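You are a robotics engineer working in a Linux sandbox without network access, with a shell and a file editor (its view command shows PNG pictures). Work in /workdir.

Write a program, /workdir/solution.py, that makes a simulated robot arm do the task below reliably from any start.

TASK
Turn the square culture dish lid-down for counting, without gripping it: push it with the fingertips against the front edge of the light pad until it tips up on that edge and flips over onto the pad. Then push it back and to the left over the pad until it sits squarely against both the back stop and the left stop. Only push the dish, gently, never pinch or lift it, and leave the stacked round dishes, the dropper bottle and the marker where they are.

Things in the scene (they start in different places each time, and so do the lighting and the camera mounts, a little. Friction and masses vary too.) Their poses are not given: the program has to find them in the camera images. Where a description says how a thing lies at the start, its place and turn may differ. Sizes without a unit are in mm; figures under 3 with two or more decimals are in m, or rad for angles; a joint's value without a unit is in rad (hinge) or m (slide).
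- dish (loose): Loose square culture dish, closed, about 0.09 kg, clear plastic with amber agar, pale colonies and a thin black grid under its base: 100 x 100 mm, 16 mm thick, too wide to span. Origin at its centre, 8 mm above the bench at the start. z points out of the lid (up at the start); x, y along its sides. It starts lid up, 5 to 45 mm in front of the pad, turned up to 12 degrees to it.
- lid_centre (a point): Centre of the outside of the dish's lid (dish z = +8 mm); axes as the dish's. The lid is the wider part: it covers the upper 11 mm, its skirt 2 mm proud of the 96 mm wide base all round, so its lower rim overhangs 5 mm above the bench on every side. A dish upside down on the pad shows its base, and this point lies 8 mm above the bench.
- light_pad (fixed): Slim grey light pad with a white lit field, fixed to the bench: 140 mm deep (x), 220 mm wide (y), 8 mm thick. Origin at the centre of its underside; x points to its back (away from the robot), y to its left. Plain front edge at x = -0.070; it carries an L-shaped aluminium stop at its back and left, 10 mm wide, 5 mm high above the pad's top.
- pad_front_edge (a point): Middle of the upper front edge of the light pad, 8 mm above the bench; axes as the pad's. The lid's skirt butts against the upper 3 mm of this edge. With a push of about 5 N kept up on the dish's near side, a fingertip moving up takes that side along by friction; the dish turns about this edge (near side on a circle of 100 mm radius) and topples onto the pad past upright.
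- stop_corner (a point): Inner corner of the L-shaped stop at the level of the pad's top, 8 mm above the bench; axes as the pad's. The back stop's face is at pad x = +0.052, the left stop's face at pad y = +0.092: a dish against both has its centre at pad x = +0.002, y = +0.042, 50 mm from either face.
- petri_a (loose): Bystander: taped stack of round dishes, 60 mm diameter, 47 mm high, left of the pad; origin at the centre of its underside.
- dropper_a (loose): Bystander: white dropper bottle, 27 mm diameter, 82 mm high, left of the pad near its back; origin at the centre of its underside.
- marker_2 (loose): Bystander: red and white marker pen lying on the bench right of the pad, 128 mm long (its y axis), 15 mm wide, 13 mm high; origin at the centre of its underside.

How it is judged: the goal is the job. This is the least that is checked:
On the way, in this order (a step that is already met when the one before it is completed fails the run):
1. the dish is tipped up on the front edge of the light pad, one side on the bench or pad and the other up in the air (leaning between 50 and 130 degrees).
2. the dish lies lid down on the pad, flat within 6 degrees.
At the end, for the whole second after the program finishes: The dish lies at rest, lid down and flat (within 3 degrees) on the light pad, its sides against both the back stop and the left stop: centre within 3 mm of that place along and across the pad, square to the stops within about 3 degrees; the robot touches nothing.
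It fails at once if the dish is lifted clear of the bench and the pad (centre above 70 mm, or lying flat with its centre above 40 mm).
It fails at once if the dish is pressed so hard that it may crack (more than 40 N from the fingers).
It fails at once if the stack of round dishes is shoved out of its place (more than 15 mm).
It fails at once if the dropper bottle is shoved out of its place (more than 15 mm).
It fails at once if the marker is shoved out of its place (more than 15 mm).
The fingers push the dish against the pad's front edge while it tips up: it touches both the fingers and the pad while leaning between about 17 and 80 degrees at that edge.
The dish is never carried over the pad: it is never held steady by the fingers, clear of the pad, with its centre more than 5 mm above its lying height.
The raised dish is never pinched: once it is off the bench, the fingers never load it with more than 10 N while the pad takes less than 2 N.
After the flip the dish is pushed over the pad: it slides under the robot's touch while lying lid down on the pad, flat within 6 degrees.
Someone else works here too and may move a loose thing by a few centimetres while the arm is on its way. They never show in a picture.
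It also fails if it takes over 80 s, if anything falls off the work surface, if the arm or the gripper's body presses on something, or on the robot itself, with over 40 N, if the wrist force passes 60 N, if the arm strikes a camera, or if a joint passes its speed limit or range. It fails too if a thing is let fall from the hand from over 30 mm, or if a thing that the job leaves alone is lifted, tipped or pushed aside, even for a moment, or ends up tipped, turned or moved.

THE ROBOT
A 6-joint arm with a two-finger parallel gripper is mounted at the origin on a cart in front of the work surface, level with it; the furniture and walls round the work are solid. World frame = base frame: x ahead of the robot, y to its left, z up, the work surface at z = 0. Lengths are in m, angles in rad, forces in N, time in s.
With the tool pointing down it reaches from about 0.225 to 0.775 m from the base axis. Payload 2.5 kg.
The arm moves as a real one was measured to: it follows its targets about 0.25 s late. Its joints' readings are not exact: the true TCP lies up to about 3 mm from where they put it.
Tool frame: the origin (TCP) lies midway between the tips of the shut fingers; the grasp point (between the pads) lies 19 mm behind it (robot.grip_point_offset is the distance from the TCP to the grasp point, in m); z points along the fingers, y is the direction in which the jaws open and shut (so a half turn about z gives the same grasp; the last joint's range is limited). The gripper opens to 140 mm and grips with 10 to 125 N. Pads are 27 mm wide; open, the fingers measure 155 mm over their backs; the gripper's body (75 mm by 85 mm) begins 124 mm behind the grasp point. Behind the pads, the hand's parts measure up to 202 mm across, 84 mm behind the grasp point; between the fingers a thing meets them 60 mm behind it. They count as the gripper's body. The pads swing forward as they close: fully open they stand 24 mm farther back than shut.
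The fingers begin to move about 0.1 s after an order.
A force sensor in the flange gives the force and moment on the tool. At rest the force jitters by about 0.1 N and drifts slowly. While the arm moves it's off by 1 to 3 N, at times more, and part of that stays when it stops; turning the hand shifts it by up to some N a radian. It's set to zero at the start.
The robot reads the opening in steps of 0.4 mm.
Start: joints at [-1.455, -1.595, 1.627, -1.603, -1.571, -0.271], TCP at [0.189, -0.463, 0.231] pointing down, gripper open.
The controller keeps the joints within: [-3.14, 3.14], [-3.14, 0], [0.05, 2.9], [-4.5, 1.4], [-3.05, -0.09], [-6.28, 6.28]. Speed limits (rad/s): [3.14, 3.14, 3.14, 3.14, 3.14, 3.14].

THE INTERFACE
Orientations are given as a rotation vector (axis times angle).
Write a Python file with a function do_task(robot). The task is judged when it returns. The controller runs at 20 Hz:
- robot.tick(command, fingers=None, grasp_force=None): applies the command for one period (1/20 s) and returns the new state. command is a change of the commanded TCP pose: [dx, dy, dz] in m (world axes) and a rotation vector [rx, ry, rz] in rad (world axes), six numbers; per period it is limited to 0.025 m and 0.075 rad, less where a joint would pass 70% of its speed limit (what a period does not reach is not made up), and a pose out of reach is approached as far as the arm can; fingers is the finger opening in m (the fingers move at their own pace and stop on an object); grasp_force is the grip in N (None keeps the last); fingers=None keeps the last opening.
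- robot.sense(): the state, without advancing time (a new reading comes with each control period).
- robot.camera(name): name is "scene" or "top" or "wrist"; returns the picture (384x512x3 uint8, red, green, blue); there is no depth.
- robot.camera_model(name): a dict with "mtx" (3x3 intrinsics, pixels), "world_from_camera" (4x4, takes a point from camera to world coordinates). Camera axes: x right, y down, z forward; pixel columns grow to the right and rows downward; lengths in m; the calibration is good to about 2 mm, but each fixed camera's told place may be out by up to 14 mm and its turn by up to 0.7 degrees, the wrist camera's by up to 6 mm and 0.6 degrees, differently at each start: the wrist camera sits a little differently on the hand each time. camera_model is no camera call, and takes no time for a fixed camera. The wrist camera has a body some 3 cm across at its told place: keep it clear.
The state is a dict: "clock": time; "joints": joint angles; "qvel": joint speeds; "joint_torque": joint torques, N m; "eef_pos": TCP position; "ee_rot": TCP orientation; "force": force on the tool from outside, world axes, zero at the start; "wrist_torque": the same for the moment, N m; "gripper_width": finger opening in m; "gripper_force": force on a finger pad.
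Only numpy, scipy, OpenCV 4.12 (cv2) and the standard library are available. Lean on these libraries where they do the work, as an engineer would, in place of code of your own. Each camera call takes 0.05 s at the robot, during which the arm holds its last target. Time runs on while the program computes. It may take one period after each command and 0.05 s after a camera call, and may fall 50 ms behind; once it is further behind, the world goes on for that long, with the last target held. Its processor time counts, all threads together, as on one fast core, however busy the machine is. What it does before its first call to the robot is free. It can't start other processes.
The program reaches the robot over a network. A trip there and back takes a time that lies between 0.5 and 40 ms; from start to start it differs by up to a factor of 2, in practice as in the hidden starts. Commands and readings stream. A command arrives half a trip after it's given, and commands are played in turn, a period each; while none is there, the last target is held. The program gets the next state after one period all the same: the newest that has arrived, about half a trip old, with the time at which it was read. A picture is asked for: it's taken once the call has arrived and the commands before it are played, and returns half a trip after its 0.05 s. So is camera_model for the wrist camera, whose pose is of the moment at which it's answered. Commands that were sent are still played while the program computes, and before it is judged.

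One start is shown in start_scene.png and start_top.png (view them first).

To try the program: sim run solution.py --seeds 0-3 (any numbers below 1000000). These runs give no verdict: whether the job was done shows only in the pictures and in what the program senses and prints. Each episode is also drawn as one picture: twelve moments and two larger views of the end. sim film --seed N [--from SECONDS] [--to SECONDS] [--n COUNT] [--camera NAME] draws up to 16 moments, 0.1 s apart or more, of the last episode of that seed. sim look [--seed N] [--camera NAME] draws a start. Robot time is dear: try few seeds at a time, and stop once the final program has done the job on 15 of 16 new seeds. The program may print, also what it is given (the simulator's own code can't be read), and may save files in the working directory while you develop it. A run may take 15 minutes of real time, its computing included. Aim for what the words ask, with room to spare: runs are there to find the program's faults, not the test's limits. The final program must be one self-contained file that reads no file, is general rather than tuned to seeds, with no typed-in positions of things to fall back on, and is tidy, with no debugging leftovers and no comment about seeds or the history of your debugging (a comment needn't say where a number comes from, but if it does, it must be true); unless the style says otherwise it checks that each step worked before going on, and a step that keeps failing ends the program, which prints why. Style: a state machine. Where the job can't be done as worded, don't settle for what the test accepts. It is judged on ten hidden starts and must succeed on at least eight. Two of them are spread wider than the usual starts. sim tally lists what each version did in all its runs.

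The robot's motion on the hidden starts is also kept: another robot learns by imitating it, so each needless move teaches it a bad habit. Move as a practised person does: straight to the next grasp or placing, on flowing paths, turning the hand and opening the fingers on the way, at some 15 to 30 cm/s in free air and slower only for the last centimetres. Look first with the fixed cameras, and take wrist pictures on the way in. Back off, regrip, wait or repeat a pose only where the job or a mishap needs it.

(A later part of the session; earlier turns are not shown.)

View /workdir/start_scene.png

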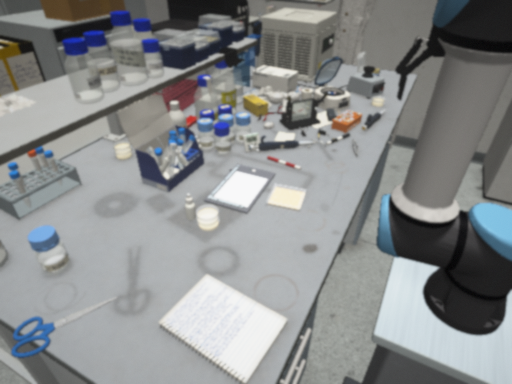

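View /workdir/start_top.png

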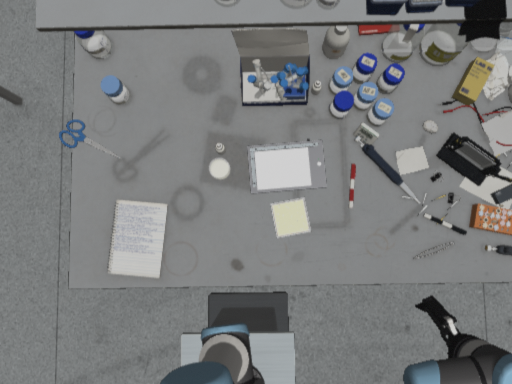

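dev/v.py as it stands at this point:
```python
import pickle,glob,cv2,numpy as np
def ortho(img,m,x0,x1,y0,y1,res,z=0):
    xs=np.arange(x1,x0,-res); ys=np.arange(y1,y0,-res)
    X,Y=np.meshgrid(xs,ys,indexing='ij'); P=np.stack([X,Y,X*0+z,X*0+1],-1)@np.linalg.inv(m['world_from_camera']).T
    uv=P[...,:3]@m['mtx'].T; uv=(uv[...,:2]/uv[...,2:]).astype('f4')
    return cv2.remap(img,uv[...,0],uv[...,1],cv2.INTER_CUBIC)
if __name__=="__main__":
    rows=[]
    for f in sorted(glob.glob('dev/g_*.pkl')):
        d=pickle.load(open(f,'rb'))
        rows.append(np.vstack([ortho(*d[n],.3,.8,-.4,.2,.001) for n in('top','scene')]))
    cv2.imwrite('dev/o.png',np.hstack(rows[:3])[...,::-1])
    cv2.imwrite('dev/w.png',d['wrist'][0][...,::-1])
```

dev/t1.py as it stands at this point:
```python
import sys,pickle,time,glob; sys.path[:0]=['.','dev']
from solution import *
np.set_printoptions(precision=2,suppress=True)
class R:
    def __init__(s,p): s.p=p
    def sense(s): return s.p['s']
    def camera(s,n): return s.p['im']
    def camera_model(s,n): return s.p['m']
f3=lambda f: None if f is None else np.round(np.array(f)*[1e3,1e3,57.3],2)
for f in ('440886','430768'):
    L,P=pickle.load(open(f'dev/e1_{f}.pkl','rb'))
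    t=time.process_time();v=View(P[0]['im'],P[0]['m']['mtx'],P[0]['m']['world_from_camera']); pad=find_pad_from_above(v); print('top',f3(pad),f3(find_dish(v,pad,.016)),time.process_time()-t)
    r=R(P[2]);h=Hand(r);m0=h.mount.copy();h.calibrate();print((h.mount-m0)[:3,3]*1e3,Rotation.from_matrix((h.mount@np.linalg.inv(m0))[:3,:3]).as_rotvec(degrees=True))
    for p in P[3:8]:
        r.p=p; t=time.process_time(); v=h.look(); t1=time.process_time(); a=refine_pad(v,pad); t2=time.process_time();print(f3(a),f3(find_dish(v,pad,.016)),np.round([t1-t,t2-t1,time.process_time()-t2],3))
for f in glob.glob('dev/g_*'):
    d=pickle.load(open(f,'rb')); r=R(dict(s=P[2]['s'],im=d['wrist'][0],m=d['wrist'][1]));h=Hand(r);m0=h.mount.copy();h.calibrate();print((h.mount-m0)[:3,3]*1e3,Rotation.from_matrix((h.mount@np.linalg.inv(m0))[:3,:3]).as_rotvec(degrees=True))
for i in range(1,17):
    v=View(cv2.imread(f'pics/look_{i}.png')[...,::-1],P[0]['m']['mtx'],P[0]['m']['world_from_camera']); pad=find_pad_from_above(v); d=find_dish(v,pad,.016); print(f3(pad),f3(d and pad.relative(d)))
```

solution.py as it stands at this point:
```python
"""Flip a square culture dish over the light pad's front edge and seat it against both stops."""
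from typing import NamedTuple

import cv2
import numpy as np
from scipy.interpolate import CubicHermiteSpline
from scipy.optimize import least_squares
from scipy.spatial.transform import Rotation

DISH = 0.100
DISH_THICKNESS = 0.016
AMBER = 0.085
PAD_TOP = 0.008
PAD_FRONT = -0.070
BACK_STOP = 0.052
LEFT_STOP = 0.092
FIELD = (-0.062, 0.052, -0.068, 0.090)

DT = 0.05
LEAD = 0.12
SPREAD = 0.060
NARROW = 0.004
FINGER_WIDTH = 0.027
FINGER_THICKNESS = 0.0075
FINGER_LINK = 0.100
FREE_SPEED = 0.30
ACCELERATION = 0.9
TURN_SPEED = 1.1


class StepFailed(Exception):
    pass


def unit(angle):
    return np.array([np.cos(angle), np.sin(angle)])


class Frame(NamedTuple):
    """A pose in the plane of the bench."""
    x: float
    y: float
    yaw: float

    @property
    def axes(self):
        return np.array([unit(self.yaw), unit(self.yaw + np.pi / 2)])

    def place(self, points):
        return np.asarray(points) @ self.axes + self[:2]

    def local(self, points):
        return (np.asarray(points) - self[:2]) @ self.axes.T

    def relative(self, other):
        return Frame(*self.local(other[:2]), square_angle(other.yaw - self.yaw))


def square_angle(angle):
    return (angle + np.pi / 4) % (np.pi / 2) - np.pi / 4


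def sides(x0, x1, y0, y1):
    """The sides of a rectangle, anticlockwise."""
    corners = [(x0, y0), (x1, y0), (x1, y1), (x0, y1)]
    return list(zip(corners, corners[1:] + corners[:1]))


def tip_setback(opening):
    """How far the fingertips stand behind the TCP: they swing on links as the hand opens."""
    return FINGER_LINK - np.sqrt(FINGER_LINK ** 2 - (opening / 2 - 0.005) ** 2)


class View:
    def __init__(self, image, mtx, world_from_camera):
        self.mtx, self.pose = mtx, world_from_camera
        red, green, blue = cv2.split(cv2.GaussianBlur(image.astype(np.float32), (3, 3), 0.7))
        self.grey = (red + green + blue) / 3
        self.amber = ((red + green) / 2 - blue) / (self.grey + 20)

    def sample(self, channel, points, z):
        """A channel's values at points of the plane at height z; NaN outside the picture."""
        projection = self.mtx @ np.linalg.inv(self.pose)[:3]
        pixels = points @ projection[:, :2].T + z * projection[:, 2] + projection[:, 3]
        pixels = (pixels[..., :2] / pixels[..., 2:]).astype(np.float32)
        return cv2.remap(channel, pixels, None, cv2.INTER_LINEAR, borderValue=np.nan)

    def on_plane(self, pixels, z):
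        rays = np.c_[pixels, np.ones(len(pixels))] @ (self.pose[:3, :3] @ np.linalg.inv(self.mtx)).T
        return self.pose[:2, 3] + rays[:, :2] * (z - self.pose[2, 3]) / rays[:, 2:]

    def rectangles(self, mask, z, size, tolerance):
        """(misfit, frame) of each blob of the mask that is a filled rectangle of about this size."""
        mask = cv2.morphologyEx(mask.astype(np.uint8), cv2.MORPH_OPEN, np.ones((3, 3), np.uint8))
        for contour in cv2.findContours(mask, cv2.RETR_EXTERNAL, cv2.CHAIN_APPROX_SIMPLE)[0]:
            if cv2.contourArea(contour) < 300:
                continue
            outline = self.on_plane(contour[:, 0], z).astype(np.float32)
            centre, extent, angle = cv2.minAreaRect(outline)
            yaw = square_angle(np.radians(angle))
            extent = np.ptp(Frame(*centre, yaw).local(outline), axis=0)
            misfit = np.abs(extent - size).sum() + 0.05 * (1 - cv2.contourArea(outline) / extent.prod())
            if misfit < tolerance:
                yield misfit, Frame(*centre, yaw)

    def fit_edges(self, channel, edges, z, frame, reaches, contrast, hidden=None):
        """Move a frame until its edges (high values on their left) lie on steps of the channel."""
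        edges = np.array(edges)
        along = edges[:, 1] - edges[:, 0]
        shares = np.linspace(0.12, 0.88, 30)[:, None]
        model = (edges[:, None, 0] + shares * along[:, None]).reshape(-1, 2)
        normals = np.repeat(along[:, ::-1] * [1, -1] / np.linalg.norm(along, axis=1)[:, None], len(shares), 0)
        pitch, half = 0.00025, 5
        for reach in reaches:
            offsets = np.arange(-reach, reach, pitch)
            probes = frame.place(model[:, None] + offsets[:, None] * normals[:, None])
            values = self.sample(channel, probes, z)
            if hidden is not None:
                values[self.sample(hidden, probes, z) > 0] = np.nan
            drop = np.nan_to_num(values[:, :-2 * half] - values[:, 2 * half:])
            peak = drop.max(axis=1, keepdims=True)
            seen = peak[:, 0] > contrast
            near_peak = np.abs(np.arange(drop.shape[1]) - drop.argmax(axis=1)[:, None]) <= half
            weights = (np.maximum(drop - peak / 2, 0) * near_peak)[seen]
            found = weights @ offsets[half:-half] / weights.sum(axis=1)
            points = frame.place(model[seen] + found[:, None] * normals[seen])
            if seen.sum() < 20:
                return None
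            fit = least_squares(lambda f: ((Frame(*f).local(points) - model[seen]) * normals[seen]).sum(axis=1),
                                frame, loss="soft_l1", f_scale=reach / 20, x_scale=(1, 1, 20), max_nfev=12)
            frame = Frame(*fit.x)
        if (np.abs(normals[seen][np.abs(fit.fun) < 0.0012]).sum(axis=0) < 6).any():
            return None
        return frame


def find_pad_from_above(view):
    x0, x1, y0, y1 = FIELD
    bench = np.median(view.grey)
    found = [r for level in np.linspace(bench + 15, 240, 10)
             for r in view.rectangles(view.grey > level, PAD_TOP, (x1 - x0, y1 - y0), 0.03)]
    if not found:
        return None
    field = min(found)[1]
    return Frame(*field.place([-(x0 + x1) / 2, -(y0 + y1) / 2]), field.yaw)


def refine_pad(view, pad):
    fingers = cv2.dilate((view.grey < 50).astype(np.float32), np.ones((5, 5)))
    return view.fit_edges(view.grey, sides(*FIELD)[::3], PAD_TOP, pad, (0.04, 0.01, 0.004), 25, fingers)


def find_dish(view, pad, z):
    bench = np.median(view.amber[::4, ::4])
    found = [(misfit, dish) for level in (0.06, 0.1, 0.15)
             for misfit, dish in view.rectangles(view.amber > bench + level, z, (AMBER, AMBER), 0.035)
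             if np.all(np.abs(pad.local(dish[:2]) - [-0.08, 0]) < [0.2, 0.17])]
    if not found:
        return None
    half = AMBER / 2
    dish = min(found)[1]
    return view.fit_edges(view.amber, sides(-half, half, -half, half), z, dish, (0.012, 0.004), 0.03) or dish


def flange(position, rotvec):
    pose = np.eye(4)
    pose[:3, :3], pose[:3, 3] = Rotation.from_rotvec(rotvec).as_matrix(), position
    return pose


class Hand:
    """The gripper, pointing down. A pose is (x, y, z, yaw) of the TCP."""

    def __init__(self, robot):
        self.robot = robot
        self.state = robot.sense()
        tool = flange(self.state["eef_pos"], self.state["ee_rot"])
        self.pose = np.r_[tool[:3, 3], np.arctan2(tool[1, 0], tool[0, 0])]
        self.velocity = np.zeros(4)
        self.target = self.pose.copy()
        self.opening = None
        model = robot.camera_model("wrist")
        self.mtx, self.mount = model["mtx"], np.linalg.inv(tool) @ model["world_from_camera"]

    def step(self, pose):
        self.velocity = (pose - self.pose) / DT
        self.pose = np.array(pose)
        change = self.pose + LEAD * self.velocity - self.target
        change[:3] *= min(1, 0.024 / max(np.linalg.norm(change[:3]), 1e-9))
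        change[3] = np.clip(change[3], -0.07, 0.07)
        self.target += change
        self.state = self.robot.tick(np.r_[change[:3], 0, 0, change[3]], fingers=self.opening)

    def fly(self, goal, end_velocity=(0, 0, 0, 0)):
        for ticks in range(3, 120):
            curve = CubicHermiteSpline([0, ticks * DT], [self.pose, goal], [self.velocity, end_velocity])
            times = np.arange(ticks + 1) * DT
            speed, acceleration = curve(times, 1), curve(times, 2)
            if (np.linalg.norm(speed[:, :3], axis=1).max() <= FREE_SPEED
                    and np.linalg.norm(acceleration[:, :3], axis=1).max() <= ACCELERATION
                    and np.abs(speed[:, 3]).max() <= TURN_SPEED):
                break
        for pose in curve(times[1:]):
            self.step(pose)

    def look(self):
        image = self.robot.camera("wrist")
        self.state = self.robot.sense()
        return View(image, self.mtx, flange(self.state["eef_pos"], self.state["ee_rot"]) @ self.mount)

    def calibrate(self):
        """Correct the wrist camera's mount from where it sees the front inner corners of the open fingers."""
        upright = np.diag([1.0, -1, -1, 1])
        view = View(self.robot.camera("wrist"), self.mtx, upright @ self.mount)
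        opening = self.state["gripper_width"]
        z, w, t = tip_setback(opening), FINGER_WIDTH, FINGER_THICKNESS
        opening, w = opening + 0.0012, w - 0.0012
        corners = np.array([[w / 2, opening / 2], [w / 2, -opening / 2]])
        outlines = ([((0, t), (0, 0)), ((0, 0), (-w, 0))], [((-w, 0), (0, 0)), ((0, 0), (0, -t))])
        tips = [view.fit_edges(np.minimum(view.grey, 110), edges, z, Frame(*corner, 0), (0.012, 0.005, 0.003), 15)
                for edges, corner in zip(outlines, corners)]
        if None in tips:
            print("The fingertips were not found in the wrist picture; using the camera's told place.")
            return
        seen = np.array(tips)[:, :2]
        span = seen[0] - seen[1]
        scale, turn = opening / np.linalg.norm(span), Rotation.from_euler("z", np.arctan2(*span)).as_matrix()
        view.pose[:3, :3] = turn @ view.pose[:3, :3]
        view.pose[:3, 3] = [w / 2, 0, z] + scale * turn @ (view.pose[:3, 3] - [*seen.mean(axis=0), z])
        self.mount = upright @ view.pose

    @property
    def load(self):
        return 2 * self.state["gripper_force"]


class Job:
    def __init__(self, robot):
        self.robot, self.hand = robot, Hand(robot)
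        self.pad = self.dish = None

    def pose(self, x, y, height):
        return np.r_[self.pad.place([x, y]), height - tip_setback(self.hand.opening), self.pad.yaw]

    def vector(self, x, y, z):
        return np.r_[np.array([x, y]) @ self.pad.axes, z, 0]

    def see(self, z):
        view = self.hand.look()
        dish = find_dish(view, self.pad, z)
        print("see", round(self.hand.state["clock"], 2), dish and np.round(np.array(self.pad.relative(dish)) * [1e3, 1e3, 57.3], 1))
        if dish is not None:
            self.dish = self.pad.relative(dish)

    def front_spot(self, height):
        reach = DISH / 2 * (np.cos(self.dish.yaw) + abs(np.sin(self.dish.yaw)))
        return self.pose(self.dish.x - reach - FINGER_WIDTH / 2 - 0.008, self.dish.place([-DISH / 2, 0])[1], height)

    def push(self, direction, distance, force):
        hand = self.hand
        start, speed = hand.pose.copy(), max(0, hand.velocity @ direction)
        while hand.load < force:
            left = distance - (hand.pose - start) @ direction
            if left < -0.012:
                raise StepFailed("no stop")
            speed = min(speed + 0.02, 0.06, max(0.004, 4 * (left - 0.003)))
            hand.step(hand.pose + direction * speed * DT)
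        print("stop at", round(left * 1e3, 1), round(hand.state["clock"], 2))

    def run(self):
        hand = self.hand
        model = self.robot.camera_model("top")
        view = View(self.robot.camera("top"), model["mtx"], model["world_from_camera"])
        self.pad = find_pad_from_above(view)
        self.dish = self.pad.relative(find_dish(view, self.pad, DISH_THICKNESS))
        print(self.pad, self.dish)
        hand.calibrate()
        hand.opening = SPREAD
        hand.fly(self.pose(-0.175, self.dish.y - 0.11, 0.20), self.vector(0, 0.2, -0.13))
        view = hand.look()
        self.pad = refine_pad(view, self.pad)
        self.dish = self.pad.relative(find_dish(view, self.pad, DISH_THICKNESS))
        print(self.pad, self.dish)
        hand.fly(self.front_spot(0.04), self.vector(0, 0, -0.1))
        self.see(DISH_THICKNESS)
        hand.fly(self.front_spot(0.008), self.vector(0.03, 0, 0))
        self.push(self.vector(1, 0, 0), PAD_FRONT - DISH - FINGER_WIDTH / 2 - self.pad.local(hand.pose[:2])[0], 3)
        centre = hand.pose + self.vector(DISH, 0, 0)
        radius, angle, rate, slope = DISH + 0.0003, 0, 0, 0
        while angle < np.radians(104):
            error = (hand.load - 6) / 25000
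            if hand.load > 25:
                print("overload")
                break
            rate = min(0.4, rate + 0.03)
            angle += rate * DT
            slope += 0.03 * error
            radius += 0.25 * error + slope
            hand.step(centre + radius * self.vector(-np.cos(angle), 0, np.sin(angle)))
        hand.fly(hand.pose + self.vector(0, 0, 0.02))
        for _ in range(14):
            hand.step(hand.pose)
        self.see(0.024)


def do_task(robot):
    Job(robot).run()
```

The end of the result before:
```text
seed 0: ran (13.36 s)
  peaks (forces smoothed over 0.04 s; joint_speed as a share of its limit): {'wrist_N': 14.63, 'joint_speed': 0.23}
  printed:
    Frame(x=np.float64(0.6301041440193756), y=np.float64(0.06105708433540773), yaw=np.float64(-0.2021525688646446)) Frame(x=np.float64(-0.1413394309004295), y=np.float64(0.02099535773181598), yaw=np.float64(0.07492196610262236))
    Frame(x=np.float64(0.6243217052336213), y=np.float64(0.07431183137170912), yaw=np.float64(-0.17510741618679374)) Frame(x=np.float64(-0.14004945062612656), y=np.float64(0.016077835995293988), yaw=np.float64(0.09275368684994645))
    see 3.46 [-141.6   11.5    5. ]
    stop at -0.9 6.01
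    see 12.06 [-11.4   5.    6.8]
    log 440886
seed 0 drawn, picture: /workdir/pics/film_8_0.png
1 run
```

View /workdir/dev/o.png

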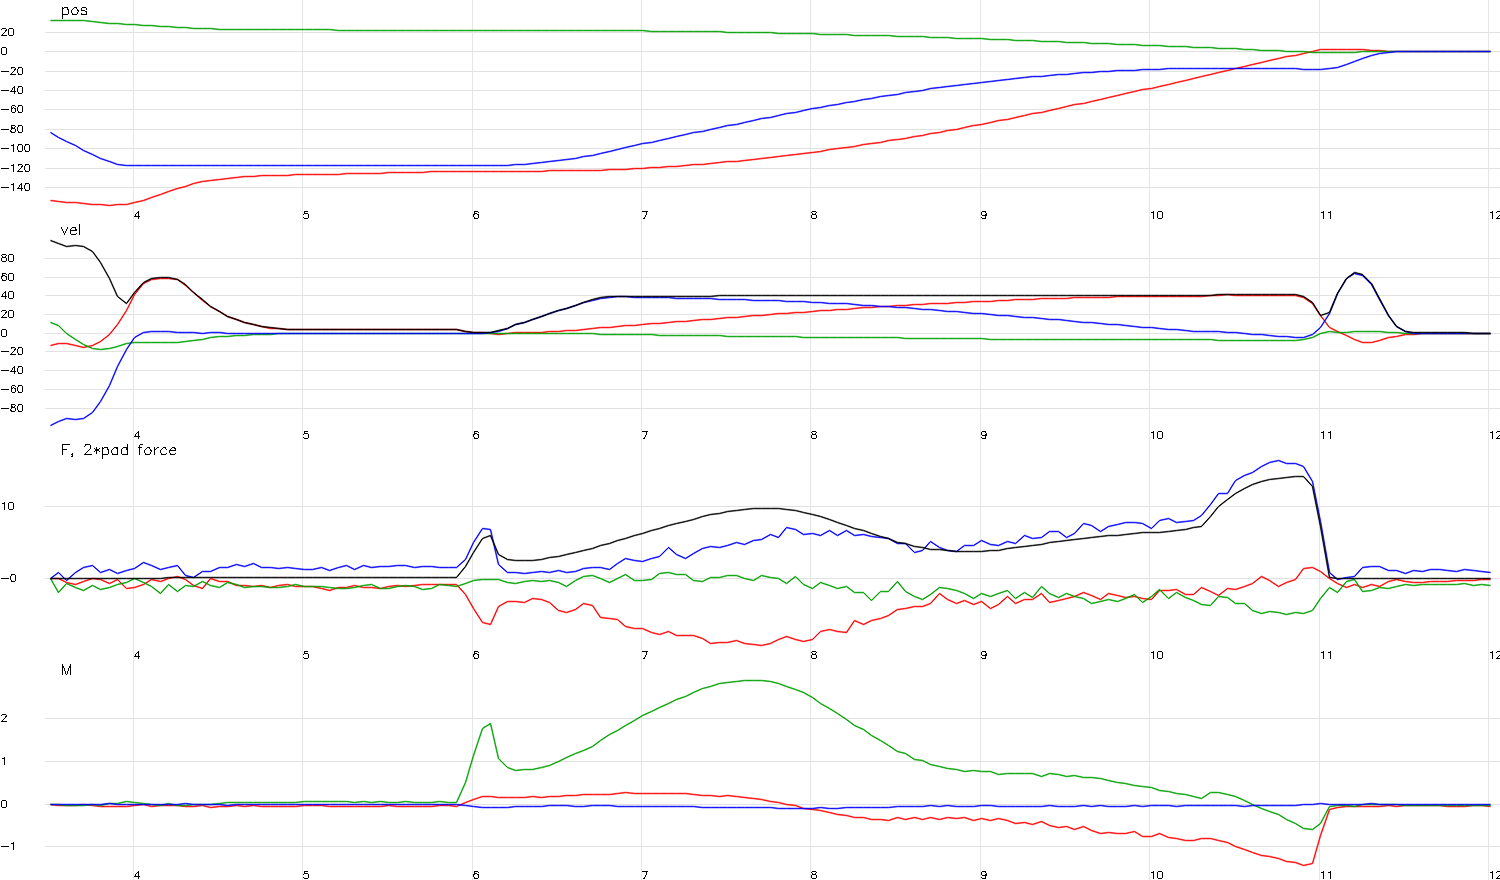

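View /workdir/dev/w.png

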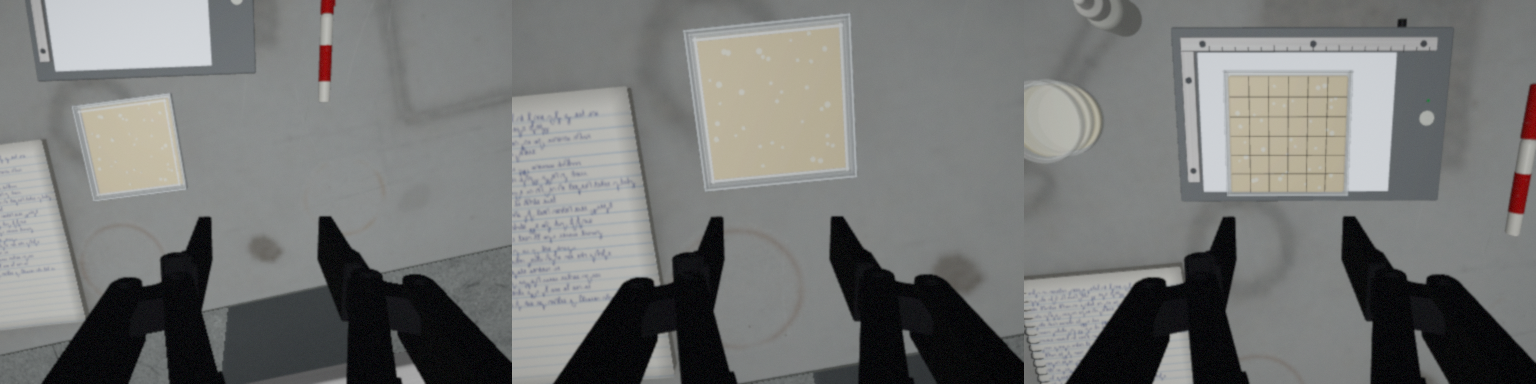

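```bash
cd /workdir; sim film --seed 0 --from 10.2 --to 11.7 --n 16; python3 - <<'E'
import sys,pickle; sys.path[:0]=['.','dev']
from solution import *
from v import ortho
L,P,m=pickle.load(open('dev/r_440886.pkl','rb'))
for p in P: print(p['s0']['clock'],p['s']['clock'])
print(np.unique(np.diff([l['clock'] for l in L]).round(3)))
class R:
    def __init__(s,p): s.p=p
    def sense(s): return s.p['s0']
    def camera(s,n): return s.p['im']
    def camera_model(s,n): return m
r=R(P[1]);h=Hand(r);h.calibrate()
pad=Frame(.624,.063,-.18)
for p in (P[2],P[4]):
    r.p=p; v=h.look(); pad=refine_pad(v,pad); print(pad)
Y=flange([pad.x,pad.y,0],[0,0,pad.yaw])
o=ortho(p['im'],dict(mtx=m['mtx'],world_from_camera=np.linalg.inv(Y)@v.pose),-.08,.07,-.06,.09,1/5000,.023)[:750,:750]
g=np.stack(np.meshgrid(np.arange(.07,-.08,-1/5000)[:750],np.arange(.09,-.06,-1/5000)[:750],indexing='ij'),-1)
a=v.sample(cv2.morphologyEx(v.amber,cv2.MORPH_CLOSE,np.ones((5,5))),pad.place(g),.023)
cv2.imwrite('dev/o.png',np.hstack([o[...,::-1],cv2.cvtColor((a*800+80).clip(0,255).astype('u1'),8)]))
E
```

View /workdir/dev/o.png

```text
picture: /workdir/pics/part_0_0.png
0.0 0.05
0.05 0.1083
2.5083 2.5583
3.4083 3.4583
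12.0083 12.0583
[0.05 0.1 ]
Frame(x=np.float64(0.6222172620382227), y=np.float64(0.06330924637241397), yaw=np.float64(-0.17991034461845684))
Frame(x=np.float64(0.6195453488028788), y=np.float64(0.06201227525825193), yaw=np.float64(-0.1780657139499458))
```

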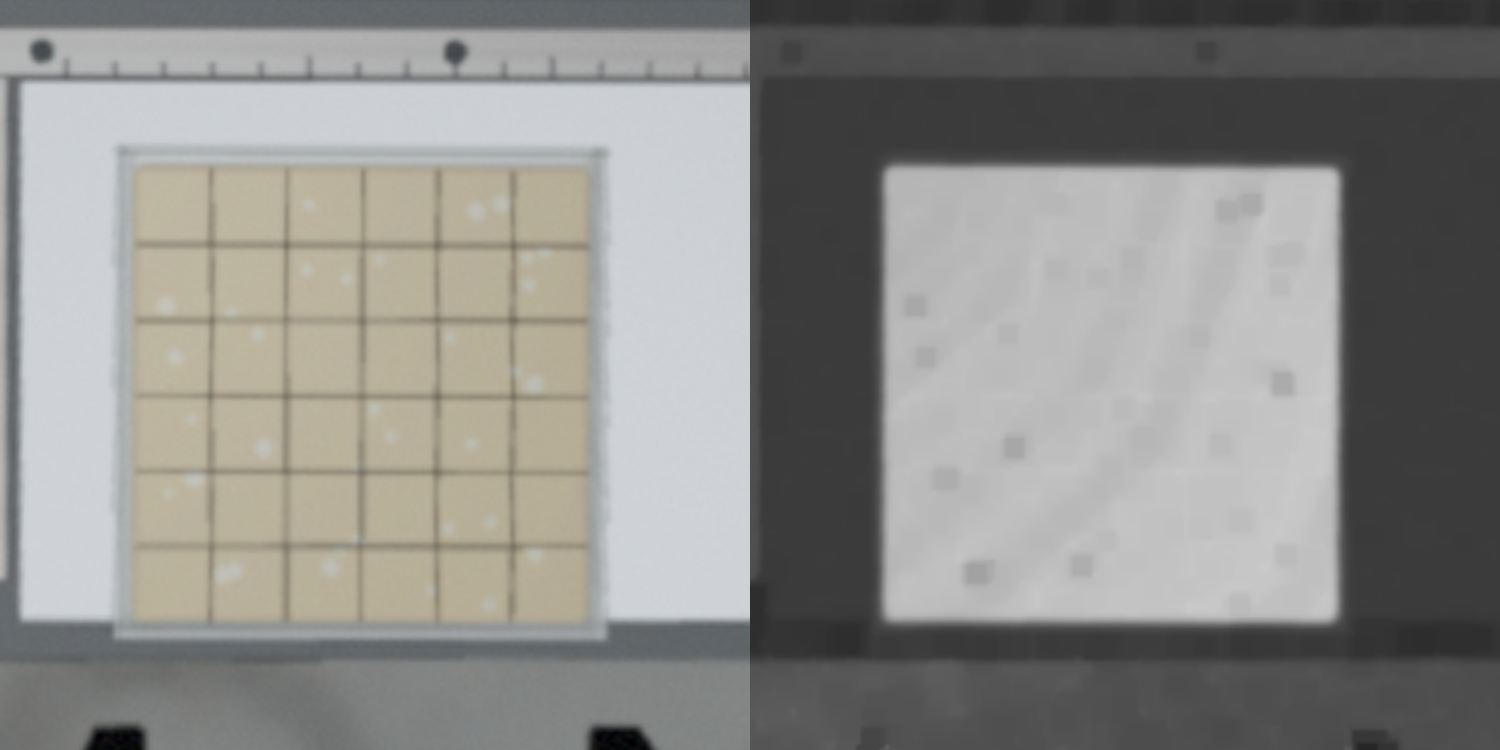

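View /workdir/pics/part_0_0.png

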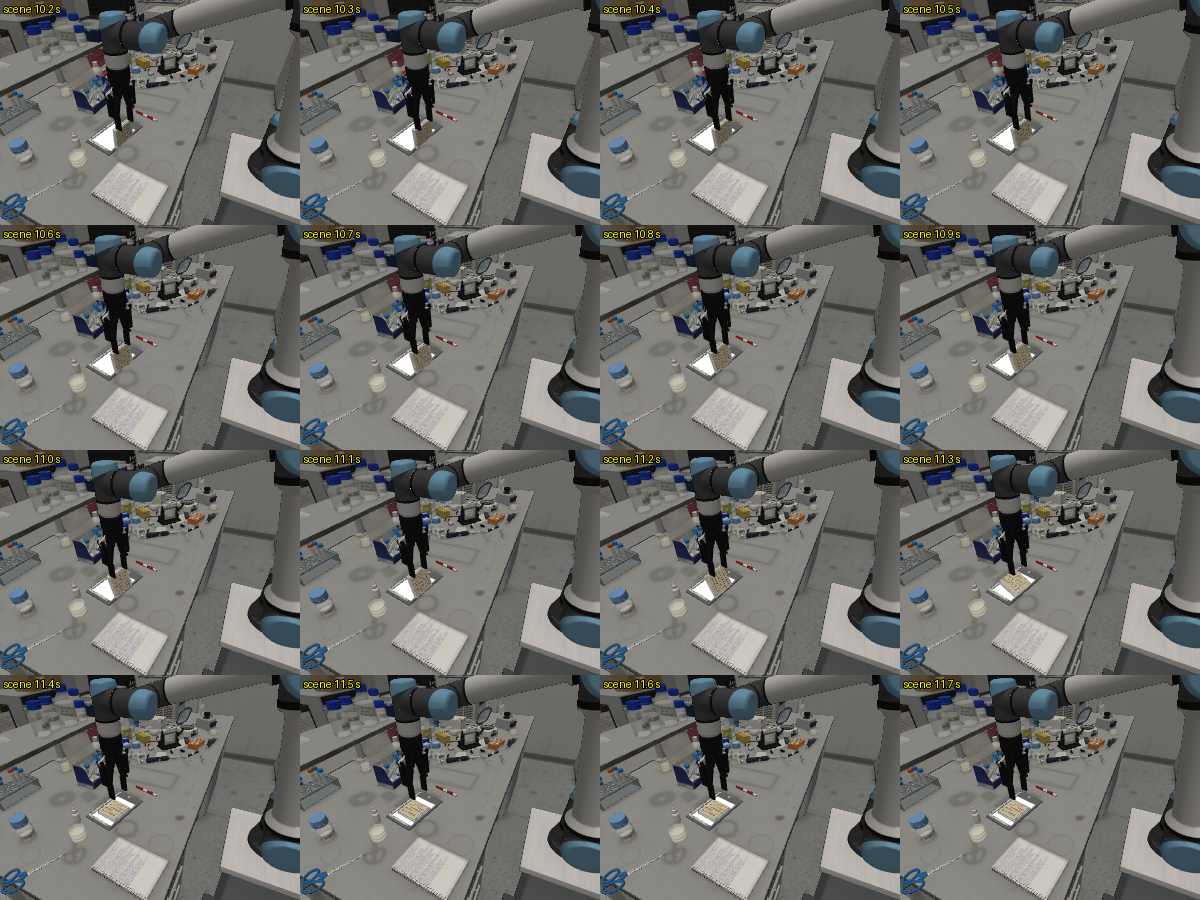

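```bash
cd /workdir; sim tally; cat > solution.py <<'E'
"""Flip a square culture dish over the light pad's front edge and seat it against both stops.

The fixed top camera finds the pad and the dish; wrist pictures on the way in refine them. Two
fingertips push the dish against the pad's edge and, keeping up a light push, take its near side
over an arc until it topples. It is then pushed to the back stop and along it to the left stop.

Units are m, rad, N and s. Motions are planned in the pad's frame: x to its back, y to its left.
"""
from collections import Counter
from enum import Enum
from typing import NamedTuple

import cv2
import numpy as np
from scipy.interpolate import CubicHermiteSpline
from scipy.optimize import least_squares
from scipy.spatial.transform import Rotation

# The dish and the pad.
DISH = 0.100
DISH_THICKNESS = 0.016
SKIRT = 0.011
AMBER_LID_UP = (0.085, 0.016)           # side of the amber square that shows, and its height
AMBER_LID_DOWN = (0.091, 0.023)
PAD_TOP = 0.008
PAD_FRONT = -0.070
STOP_TOP = 0.013
SEAT = np.array([0.002, 0.042])         # the dish's centre when it lies against both stops
FIELD = (-0.062, 0.052, -0.068, 0.090)  # the lit field: front, back, right, left

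# The hand.
DT = 0.05
LEAD = 0.12                             # targets run this far ahead, to offset part of the arm's lag
FINGER_WIDTH = 0.027
FINGER_THICKNESS = 0.0075
FINGER_LINK = 0.100
SPREAD = 0.060                          # opening for a two-point push, which squares the dish
NARROW = 0.004                          # opening for a push with the back of one finger
FREE_SPEED = 0.30
TURN_SPEED = 1.1
ACCELERATION = 0.9

# Pushing and tipping.
CLEARANCE = 0.008                       # between finger and dish when the hand comes down
HOVER = 0.020                           # fingertips above the dish at the last look
PUSH_SPEED = 0.05
CREEP_SPEED = 0.006
STOP_FORCE = 2.0
TIP_FORCE = 5.0
MAX_FORCE = 20.0
TIP_RATE = 0.5
RELEASE_ANGLE = np.radians(106)         # the dish balances on its lid's edge at 99 degrees
COMPLIANCE = (1 / 10e3, 1 / 28e3)       # of the arm at the fingertips, level and upright, m/N
FLIP_LANE = (-0.045, 0.034)             # pad y from which the dish lands on the pad, clear of the stop
SEAT_TOLERANCE = 0.002
SQUARE_TOLERANCE = np.radians(2)
MAX_TRIES = 3
TIME_LIMIT = 66.0                       # no new step is begun after this


class StepFailed(Exception):
    """A step did not have its expected result."""


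# ---------------------------------------------------------------------------------------- geometry

def unit(angle):
    return np.array([np.cos(angle), np.sin(angle)])


def square_angle(angle):
    """The same turn of a square, within 45 degrees of zero."""
    return (angle + np.pi / 4) % (np.pi / 2) - np.pi / 4


def transform(position, rotvec):
    matrix = np.eye(4)
    matrix[:3, :3], matrix[:3, 3] = Rotation.from_rotvec(rotvec).as_matrix(), position
    return matrix


def sides(x0, x1, y0, y1):
    """The right, back, left and front sides of a rectangle, each running anticlockwise."""
    corners = [(x0, y0), (x1, y0), (x1, y1), (x0, y1)]
    return list(zip(corners, corners[1:] + corners[:1]))


def tip_setback(opening):
    """How far the fingertips stand behind the TCP: they swing back on links as the hand opens."""
    return FINGER_LINK - np.sqrt(FINGER_LINK ** 2 - (opening / 2 - 0.005) ** 2)


class Frame(NamedTuple):
    """A pose in a level plane."""
    x: float
    y: float
    yaw: float

    @property
    def axes(self):
        return np.array([unit(self.yaw), unit(self.yaw + np.pi / 2)])

    def place(self, points):
        return np.asarray(points) @ self.axes + self[:2]

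    def local(self, points):
        return (np.asarray(points) - self[:2]) @ self.axes.T


def on_pad(dish):
    """Whether a dish, given in the pad's frame, is too far back to be lying on the bench."""
    return dish.x > PAD_FRONT - 0.3 * DISH


# ------------------------------------------------------------------------------------------ vision

class View:
    """A picture, as brightness and amberness, with the camera that took it."""

    def __init__(self, image, mtx, world_from_camera):
        self.mtx, self.pose = mtx, world_from_camera
        red, green, blue = cv2.split(cv2.GaussianBlur(image.astype(np.float32), (3, 3), 0.7))
        self.grey = (red + green + blue) / 3
        amber = ((red + green) / 2 - blue) / (self.grey + 20)
        amber -= np.median(amber[::4, ::4])
        self.fingers = cv2.dilate((self.grey < 50).astype(np.float32), np.ones((5, 5)))
        self.amber = cv2.morphologyEx(amber * (1 - self.fingers), cv2.MORPH_CLOSE, np.ones((3, 3)))

    def sample(self, channel, points, z):
        """A channel's values at a 2D array of points at height z; NaN outside the picture."""
        projection = self.mtx @ np.linalg.inv(self.pose)[:3]
        pixels = points @ projection[:, :2].T + z * projection[:, 2] + projection[:, 3]
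        pixels = (pixels[..., :2] / pixels[..., 2:]).astype(np.float32)
        return cv2.remap(channel, pixels, None, cv2.INTER_LINEAR, borderValue=np.nan)

    def rectangles(self, mask, z, size, tolerance):
        """Yield (misfit, frame) for each blob that is a filled rectangle of this size at height z."""
        mask = cv2.morphologyEx(mask.astype(np.uint8), cv2.MORPH_OPEN, np.ones((3, 3), np.uint8))
        world_from_pixel = self.pose[:3, :3] @ np.linalg.inv(self.mtx)
        for contour in cv2.findContours(mask, cv2.RETR_EXTERNAL, cv2.CHAIN_APPROX_SIMPLE)[0]:
            if cv2.contourArea(contour) < 300:
                continue
            rays = np.c_[contour[:, 0], np.ones(len(contour))] @ world_from_pixel.T
            outline = np.float32(self.pose[:2, 3] + rays[:, :2] * (z - self.pose[2, 3]) / rays[:, 2:])
            centre, _, angle = cv2.minAreaRect(outline)
            frame = Frame(*centre, square_angle(np.radians(angle)))
            extent = np.ptp(frame.local(outline), axis=0)
            misfit = np.abs(extent - size).sum() + 0.05 * (1 - cv2.contourArea(outline) / extent.prod())
            if misfit < tolerance:
                yield misfit, frame

    def fit_edges(self, channel, edges, z, frame, reaches, contrast, hidden=None):
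        """Move a frame until its edges (high values on their left) lie on steps of the channel.

        Each reach is one pass, searching that far across the edges. None if too little fits.
        """
        edges = np.array(edges)
        along = edges[:, 1] - edges[:, 0]
        shares = np.linspace(0.1, 0.9, 30)[:, None]
        model = (edges[:, None, 0] + shares * along[:, None]).reshape(-1, 2)
        normals = np.repeat(along[:, ::-1] * [1, -1] / np.linalg.norm(along, axis=1)[:, None], len(shares), 0)
        pitch, half = 0.00025, 5
        for reach in reaches:
            offsets = np.arange(-reach, reach, pitch)
            probes = frame.place(model[:, None] + offsets[:, None] * normals[:, None])
            values = self.sample(channel, probes, z)
            if hidden is not None:
                values[self.sample(hidden, probes, z) > 0] = np.nan
            drop = np.nan_to_num(values[:, :-2 * half] - values[:, 2 * half:])
            peak = drop.max(axis=1, keepdims=True)
            seen = peak[:, 0] > contrast
            if seen.sum() < 16:
                return None
            near_peak = np.abs(np.arange(drop.shape[1]) - drop.argmax(axis=1)[:, None]) <= half
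            weights = (np.maximum(drop - peak / 2, 0) * near_peak)[seen]
            found = weights @ offsets[half:-half] / weights.sum(axis=1)
            points = frame.place(model[seen] + found[:, None] * normals[seen])
            fit = least_squares(lambda f: ((Frame(*f).local(points) - model[seen]) * normals[seen]).sum(axis=1),
                                frame, loss="soft_l1", f_scale=reach / 20, x_scale=(1, 1, 20), max_nfev=12)
            frame = Frame(*fit.x)
        support = np.abs(normals[seen][np.abs(fit.fun) < 0.0015]).sum(axis=0)
        return frame if support.min() >= 5 else None


def find_pad(view):
    """The pad's frame, from a picture that shows its whole lit field."""
    x0, x1, y0, y1 = FIELD
    found = [match for level in np.linspace(np.median(view.grey) + 15, 240, 10)
             for match in view.rectangles(view.grey > level, PAD_TOP, (x1 - x0, y1 - y0), 0.03)]
    if not found:
        raise StepFailed("the light pad is not in the picture")
    field = min(found)[1]
    return Frame(*field.place([-(x0 + x1) / 2, -(y0 + y1) / 2]), field.yaw)


def refine_pad(view, pad, reaches):
    """The pad's frame from the field's right and front sides, which have no stop beside them."""
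    dish = cv2.morphologyEx((view.amber > 0.07).astype(np.float32), cv2.MORPH_OPEN, np.ones((7, 7)))
    hidden = view.fingers + cv2.dilate(dish, np.ones((23, 23)))
    right, _, _, front = sides(*FIELD)
    return view.fit_edges(view.grey, [right, front], PAD_TOP, pad, reaches, 20, hidden)


def find_dish(view, pad):
    """The dish's frame within the pad's frame, from its amber square."""
    side, z = np.mean([AMBER_LID_UP, AMBER_LID_DOWN], axis=0)
    found = [(misfit, blob) for level in (0.05, 0.08, 0.12)
             for misfit, blob in view.rectangles(view.amber > level, z, (side, side), 0.035)
             if np.all(np.abs(pad.local(blob[:2]) - [PAD_FRONT, 0]) < 2 * DISH)]
    if not found:
        raise StepFailed("the dish is not seen lying at the pad")
    blob = min(found)[1]
    side, z = AMBER_LID_DOWN if on_pad(Frame(*pad.local(blob[:2]), 0)) else AMBER_LID_UP
    outline = sides(-side / 2, side / 2, -side / 2, side / 2)
    dish = view.fit_edges(view.amber, outline, z, blob, (0.014, 0.004), 0.03, view.fingers) or blob
    return Frame(*pad.local(dish[:2]), square_angle(dish.yaw - pad.yaw))


def shows_grid(view, pad, dish):
    """Whether the thin dark grid under the dish's base faces the camera."""
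    span = np.linspace(-0.035, 0.035, 70)
    points = pad.place(dish.place(np.dstack(np.meshgrid(span, span))))
    lines = cv2.morphologyEx(view.grey, cv2.MORPH_BLACKHAT, np.ones((5, 5))) / (view.grey + 20)
    return np.nanpercentile(view.sample(lines * (1 - view.fingers), points, AMBER_LID_DOWN[1]), 92) > 0.04


# -------------------------------------------------------------------------------------------- hand

class Hand:
    """The gripper, always pointing down, with its camera. A pose is the TCP's (x, y, z, yaw)."""

    def __init__(self, robot):
        self.robot = robot
        self.state = robot.sense()
        tool = self.tool()
        self.pose = np.r_[tool[:3, 3], np.arctan2(tool[1, 0], tool[0, 0])]
        self.velocity = np.zeros(4)
        self.target = self.pose.copy()
        self.opening = self.state["gripper_width"]
        self.force_zero = self.state["force"]
        model = robot.camera_model("wrist")
        self.mtx, self.mount = model["mtx"], np.linalg.inv(tool) @ model["world_from_camera"]

    def tool(self):
        return transform(self.state["eef_pos"], self.state["ee_rot"])

    def zero_force(self):
        self.force_zero = self.state["force"]

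    def load(self):
        """The contact force: from the two pads, or from the rougher wrist sensor if that says far more."""
        wrist = np.linalg.norm(self.state["force"] - self.force_zero)
        return max(2 * self.state["gripper_force"], wrist - 5.0)

    def step(self, pose):
        """Move on to the next pose in one control period."""
        self.velocity = (pose - self.pose) / DT
        self.pose = np.array(pose)
        change = self.pose + LEAD * self.velocity - self.target
        change[:3] *= 0.024 / max(np.linalg.norm(change[:3]), 0.024)
        change[3] = np.clip(change[3], -0.07, 0.07)
        self.target += change
        self.state = self.robot.tick(np.r_[change[:3], 0, 0, change[3]], fingers=self.opening)

    def fly(self, goal, end_velocity=(0, 0, 0, 0), least_time=0.15):
        """Follow the quickest cubic, within the limits, from the present motion to the goal."""
        for ticks in range(round(least_time / DT), 120):
            times = np.arange(ticks + 1) * DT
            curve = CubicHermiteSpline(times[[0, -1]], [self.pose, goal], [self.velocity, end_velocity])
            velocity, acceleration = curve(times, 1), curve(times, 2)
            if (np.linalg.norm(velocity[1:, :3], axis=1).max() <= FREE_SPEED
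                    and np.linalg.norm(acceleration[:, :3], axis=1).max() <= ACCELERATION
                    and np.abs(velocity[:, 3]).max() <= TURN_SPEED):
                break
        for pose in curve(times[1:]):
            self.step(pose)

    def look(self):
        """A wrist picture. It is taken as the last command ends, which is when the state was read."""
        return View(self.robot.camera("wrist"), self.mtx, self.tool() @ self.mount)

    def calibrate_camera(self):
        """Correct the camera's mount from where it sees the front inner corners of the open fingers."""
        upright = np.diag([1.0, -1, -1, 1])
        view = View(self.robot.camera("wrist"), self.mtx, upright @ self.mount)
        blur = 0.0006  # a dark finger looks this much smaller on each side
        z = tip_setback(self.opening)
        x, y = FINGER_WIDTH / 2 - blur, self.opening / 2 + blur
        corner, inner = (0, 0), (-FINGER_WIDTH, 0)
        outlines = {y: [((0, FINGER_THICKNESS), corner), (corner, inner)],
                    -y: [(inner, corner), (corner, (0, -FINGER_THICKNESS))]}
        tips = [view.fit_edges(np.minimum(view.grey, 110), edges, z, Frame(x, side, 0), (0.012, 0.005, 0.003), 15)
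                for side, edges in outlines.items()]
        if None in tips:
            print("The fingertips were not found in the wrist picture: using the camera's told place.")
            return
        left, right = np.array(tips)[:, :2]
        scale = 2 * y / np.linalg.norm(left - right)
        turn = Rotation.from_euler("z", np.arctan2(*(left - right))).as_matrix()
        view.pose[:3, :3] = turn @ view.pose[:3, :3]
        view.pose[:3, 3] = [x, 0, z] + scale * turn @ (view.pose[:3, 3] - [*(left + right) / 2, z])
        self.mount = upright @ view.pose


# --------------------------------------------------------------------------------------------- job

class State(Enum):
    SURVEY = "looking with the top camera"
    APPROACH = "looking with the wrist camera on the way in"
    HOVER = "coming down beside the dish"
    SHIFT = "shifting the dish clear of the stops"
    PUSH_TO_EDGE = "pushing the dish to the pad's front edge"
    TIP = "tipping the dish over"
    PUSH_BACK = "pushing the dish to the back stop"
    PUSH_LEFT = "pushing the dish to the left stop"
    CHECK = "checking that the dish is seated"
    RECOVER = "backing off to look again"
    DONE = "done"


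class Push(NamedTuple):
    """A straight push along one of the pad's axes."""
    state: State
    axis: int      # 0 along the pad's x, 1 along its y
    sign: int
    goal: float    # where the dish's centre is to end on that axis
    height: float  # of the fingertips

    @property
    def direction(self):
        return self.sign * np.eye(2)[self.axis]

    @property
    def opening(self):
        return (SPREAD, NARROW)[self.axis]

    @property
    def finger_reach(self):
        """From the TCP to the part of the fingers that pushes."""
        return (FINGER_WIDTH / 2, NARROW / 2 + FINGER_THICKNESS)[self.axis]


def next_push(dish):
    """The push that a dish in this place needs next."""
    if not on_pad(dish):
        lane = dish.place([-DISH / 2, 0])[1]
        if max(lane, dish.y) > FLIP_LANE[1]:
            return Push(State.SHIFT, 1, -1, FLIP_LANE[1] - 0.016, PAD_TOP)
        if min(lane, dish.y) < FLIP_LANE[0]:
            return Push(State.SHIFT, 1, 1, FLIP_LANE[0] + 0.016, PAD_TOP)
        return Push(State.PUSH_TO_EDGE, 0, 1, PAD_FRONT - DISH / 2, PAD_TOP)
    short = SEAT - dish[:2]
    for axis in (1, 0):
        if short[axis] < -1.5 * SEAT_TOLERANCE:  # it has landed on top of a stop
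            return Push(State.SHIFT, axis, -1, SEAT[axis] - 0.010, STOP_TOP + 0.004)
    if short[0] > SEAT_TOLERANCE or abs(dish.yaw) > SQUARE_TOLERANCE:
        return Push(State.PUSH_BACK, 0, 1, SEAT[0], PAD_TOP + SKIRT / 2)
    return Push(State.PUSH_LEFT, 1, 1, SEAT[1], PAD_TOP + SKIRT / 2)


class Job:
    """The state machine. Each state's method does one step, checks it and returns the next state."""

    def __init__(self, robot):
        self.robot, self.hand = robot, Hand(robot)
        self.pad = None   # in the world
        self.dish = None  # in the pad's frame
        self.push = None  # the push in hand

    def run(self):
        state, tries = State.SURVEY, Counter()
        trouble = "it did not have the wanted result"
        while state is not State.DONE:
            tries[state] += 1
            if tries[state] > MAX_TRIES * (5 if state is State.HOVER else 1):
                print(f"Giving up: {state.value} keeps failing ({trouble}).")
                return
            if self.hand.state["clock"] > TIME_LIMIT:
                print(f"Giving up: no time is left for {state.value} ({trouble}).")
                return
            try:
                state = getattr(self, state.name.lower())()
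            except StepFailed as failure:
                trouble = str(failure)
                print(f"While {state.value}: {trouble}.")
                if state is not State.SURVEY:
                    self.withdraw()
                    state = State.RECOVER
        print("The dish lies lid down against both stops.")

    # States

    def survey(self):
        model = self.robot.camera_model("top")
        view = View(self.robot.camera("top"), model["mtx"], model["world_from_camera"])
        self.pad = find_pad(view)
        self.dish = find_dish(view, self.pad)
        self.hand.calibrate_camera()
        return State.APPROACH

    def approach(self):
        """Sweep in past a place from which the wrist camera sees both the dish and the lit field."""
        self.hand.opening = SPREAD
        self.hand.fly(self.pose(PAD_FRONT - 0.105, self.dish.y - 0.11, 0.20), self.vector(0, 0.2, -0.13))
        self.observe(pad_error=0.045)
        return State.HOVER

    def hover(self):
        """Come in above the start of the next push; look, and go on only if the dish is still there."""
        self.push = next_push(self.dish)
        self.hand.opening = self.push.opening
        start = self.push_start()
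        self.hand.fly(self.pose(*start, self.dish_top() + HOVER), self.vector(0, 0, -0.09))
        self.observe()
        if next_push(self.dish) != self.push or np.linalg.norm(self.push_start() - start) > CLEARANCE:
            return State.HOVER
        return self.push.state

    def shift(self):
        self.slide(to_stop=False)
        self.withdraw()
        return State.HOVER

    def push_to_edge(self):
        self.slide()
        return State.TIP

    def tip(self):
        """Take the near side over an arc about the pad's edge, holding the push by the arc's radius."""
        hand = self.hand
        pivot = hand.pose + self.vector(DISH, 0, 0)
        radius, growth, angle, rate, unloaded = DISH, 0.0, 0.0, 0.0, 0.0
        while angle < RELEASE_ANGLE:
            load = hand.load()
            unloaded = unloaded + DT if load < 0.5 else 0.0
            if load > MAX_FORCE:
                raise StepFailed("the dish jams")
            if unloaded > 0.6:
                raise StepFailed("the dish slipped off the fingertips")
            rate = min(TIP_RATE, rate + 0.6 * DT)
            angle += rate * DT
            excess = (load - TIP_FORCE) * (unit(angle) ** 2 @ COMPLIANCE)
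            growth += 0.025 * excess
            radius += 0.28 * excess + growth
            # Past upright the dish rolls on to its lid's edge, and its rim rises under the fingertips.
            rise = SKIRT * max(0.0, -np.cos(angle))
            hand.step(pivot + self.vector(-radius * np.cos(angle), 0, radius * np.sin(angle) + rise))
        hand.fly(hand.pose + self.vector(-0.012, 0, 0.012), self.vector(-0.05, 0, -0.03), least_time=0.75)
        self.observe(pad_error=0.008)
        if not on_pad(self.dish):
            raise StepFailed("the dish fell back on to the bench")
        return State.HOVER

    def push_back(self):
        self.slide()
        self.withdraw()
        return State.HOVER

    def push_left(self):
        self.slide(veer=0.04)  # a little towards the back stop, so that the dish keeps against it
        self.withdraw()
        return State.CHECK

    def check(self):
        y = self.pad.local(self.hand.pose[:2])[1]
        self.hand.fly(self.pose(PAD_FRONT + 0.02, y, 0.09))
        self.observe(pad_error=0.008)
        if np.abs(SEAT - self.dish[:2]).max() <= SEAT_TOLERANCE and abs(self.dish.yaw) <= SQUARE_TOLERANCE:
            return State.DONE
        print("The dish is not yet against both stops.")
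        return State.HOVER

    def recover(self):
        self.hand.fly(self.pose(PAD_FRONT - 0.06, self.dish.y - 0.10, 0.21))
        self.observe(pad_error=0.045)
        return State.HOVER

    # Parts of steps

    def pose(self, x, y, height):
        """The hand's pose, square to the pad, with the fingertips at this place of the pad's frame."""
        return np.r_[self.pad.place([x, y]), height - tip_setback(self.hand.opening), self.pad.yaw]

    def vector(self, x, y, z):
        """A move or a velocity of the hand, given along the pad's axes."""
        return np.r_[np.array([x, y]) @ self.pad.axes, z, 0]

    def dish_top(self):
        return DISH_THICKNESS + PAD_TOP * on_pad(self.dish)

    def observe(self, pad_error=None):
        """Find the dish in a wrist picture, and the pad too if told how far off it may be."""
        view = self.hand.look()
        if pad_error is not None:
            pad = refine_pad(view, self.pad, (pad_error, 0.008, 0.004))
            if pad is None:
                raise StepFailed("the pad's lit field is not seen")
            self.pad = pad
        self.dish = find_dish(view, self.pad)
        if on_pad(self.dish) and not shows_grid(view, self.pad, self.dish):
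            raise StepFailed("the dish on the pad does not show its base")

    def push_start(self):
        """Where the TCP comes down for the push: clear of the middle of the side to be pushed."""
        push = self.push
        start = self.dish.place(-DISH / 2 * push.direction)
        protrusion = DISH / 2 * abs(np.sin(self.dish.yaw))
        return start - (protrusion + CLEARANCE + push.finger_reach) * push.direction

    def slide(self, to_stop=True, veer=0.0):
        """Come down beside the dish and push it to the goal; a stop is felt for at a creep."""
        hand, push = self.hand, self.push
        heading = self.vector(*(push.direction + [veer, 0]), 0)
        end = push.sign * push.goal - DISH / 2 - push.finger_reach
        speed = 0.025
        hand.fly(self.pose(*self.push_start(), push.height), speed * heading)
        hand.zero_force()
        while True:
            remaining = end - self.pad.local(hand.pose[:2]) @ push.direction
            if hand.load() > STOP_FORCE:
                if not to_stop or remaining > 0.005:
                    raise StepFailed(f"the dish is blocked {remaining * 1000:.0f} mm short")
                break
            if remaining < 0 and not to_stop:
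                break
            if remaining < -0.008:
                raise StepFailed("no stop is felt where it should be")
            braking = 3.0 * (remaining - 0.001) if to_stop else 3.0 * remaining + 0.02
            speed = min(speed + 0.01, PUSH_SPEED, max(braking, CREEP_SPEED))
            hand.step(hand.pose + speed * DT * heading)
        moved = list(self.dish)
        moved[push.axis] = push.goal
        self.dish = Frame(*moved[:2], 0.0)

    def withdraw(self):
        """Ease off the dish first, so as not to take its side along, then rise above it."""
        hand = self.hand
        height = self.dish_top() + 0.010 - tip_setback(hand.opening)
        if self.push is not None and hand.pose[2] < height:
            back = -self.vector(*self.push.direction, 0)
            for distance in (0.0005, 0.001):
                hand.step(hand.pose + distance * back)
            hand.fly(hand.pose + 0.003 * back + [0, 0, height - hand.pose[2], 0], self.vector(0, 0, 0.11))


def do_task(robot):
    Job(robot).run()
E
cat >> dev/wrap.py <<'E'

_obs=Job.observe
def _o(self,pad_error=None):
    try: _obs(self,pad_error)
    finally: print('  %.2f see dish %.1f %.1f %.1f'%(self.hand.state['clock'],self.dish.x*1e3,self.dish.y*1e3,self.dish.yaw*57.3), 'pad %.1f %.1f %.2f'%(self.pad.x*1e3,self.pad.y*1e3,self.pad.yaw*57.3) if pad_error else '')
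Job.observe=_o
def _timed(name):
    f=getattr(Job,name)
    def g(self,*a,**k):
        n=len(self.robot.log)
        try: return f(self,*a,**k)
        finally:
            F=[2*l['gripper_force'] for l in self.robot.log[n:]] or [0]; p=self.push
            rem=p.sign*p.goal-DISH/2-p.finger_reach-self.pad.local(self.hand.pose[:2])@p.direction
            print('  %.2f %s %s'%(self.hand.state['clock'],name,p.state.name), 'F %.1f..%.1f'%(min(F[4:-16] or [0]),max(F)), 'rem %.1f'%(rem*1e3) if name=='slide' else '')
    setattr(Job,name,g)
for _n in('slide','tip','withdraw'): _timed(_n)
E
python3 - <<'E'
import sys,pickle,glob; sys.path[:0]=['.','dev']
import solution as S
from solution import *
L,P,m=pickle.load(open('dev/r_440886.pkl','rb'))
class R:
    def __init__(s,p): s.p=p
    def sense(s): return s.p['s0']
    def camera(s,n): return s.p['im']
    def camera_model(s,n): return m
r=R(P[1]);h=Hand(r);h.calibrate_camera()
pad=Frame(.624,.063,-.18)
for p in P[2:]:
    r.p=p;h.state=p['s0']; v=h.look(); pad=refine_pad(v,pad,(.045,.008,.004)) or pad; d=find_dish(v,pad);print(np.round(pad,4),np.round(d,4),shows_grid(v,pad,d))
    span = np.linspace(-0.035, 0.035, 70);points = pad.place(d.place(np.dstack(np.meshgrid(span, span))))
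    print(np.nanpercentile(v.sample(cv2.morphologyEx(v.grey, cv2.MORPH_BLACKHAT, np.ones((5, 5))) / (v.grey + 20),points,.023),92))
for i in range(1,17):
    v=View(cv2.imread(f'pics/look_{i}.png')[...,::-1],P[0]['m']['mtx'],P[0]['m']['world_from_camera']); pad=find_pad(v); print(np.round(np.array(find_dish(v,pad))*[1e3,1e3,57.3]),end=' ')
E
```

```text
version 1, dev/grab.py: 4 runs, on seeds 0-3; peak wrist force 0 N, highest fall 0 mm, largest shift of a thing to be left alone 0 mm
version 2, dev/e1.py: 2 runs, on seeds 0-1; peak wrist force 34 N, highest fall 0 mm, largest shift of a thing to be left alone 0 mm
version 3, dev/logged.py: 1 runs, on seeds 0; peak wrist force 1 N, highest fall 0 mm, largest shift of a thing to be left alone 0 mm
version 4, dev/logged.py: 1 runs, on seeds 0; peak wrist force 15 N, highest fall 14 mm, largest shift of a thing to be left alone 0 mm
The program as it stands hasn't run.
[ 0.6222  0.0633 -0.18  ] [-0.1393  0.0163  0.0932] False
0.00264069
[ 0.6222  0.0633 -0.18  ] [-0.1399  0.02    0.0919] False
0.0028417
[ 0.6222  0.0633 -0.18  ] [-0.0112  0.0161 -0.0018] True
0.119132295
[-147.   -0.   -8.] [-161.   -1.  -10.] [-135.    9.   -5.] [-158.   19.   11.] [-138.   -0.   -4.] [-142.   20.    8.] [-149.  -10.    7.] [-161.   21.   -8.] [-153.   -6.  -10.] [-165.   23.  -12.] [-146.    6.    5.] [-149.  -10.   -4.] [-145.  -14.    9.] [-161.    0.    2.] [-134.    7.    1.] [-157.   11.    0.]
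```

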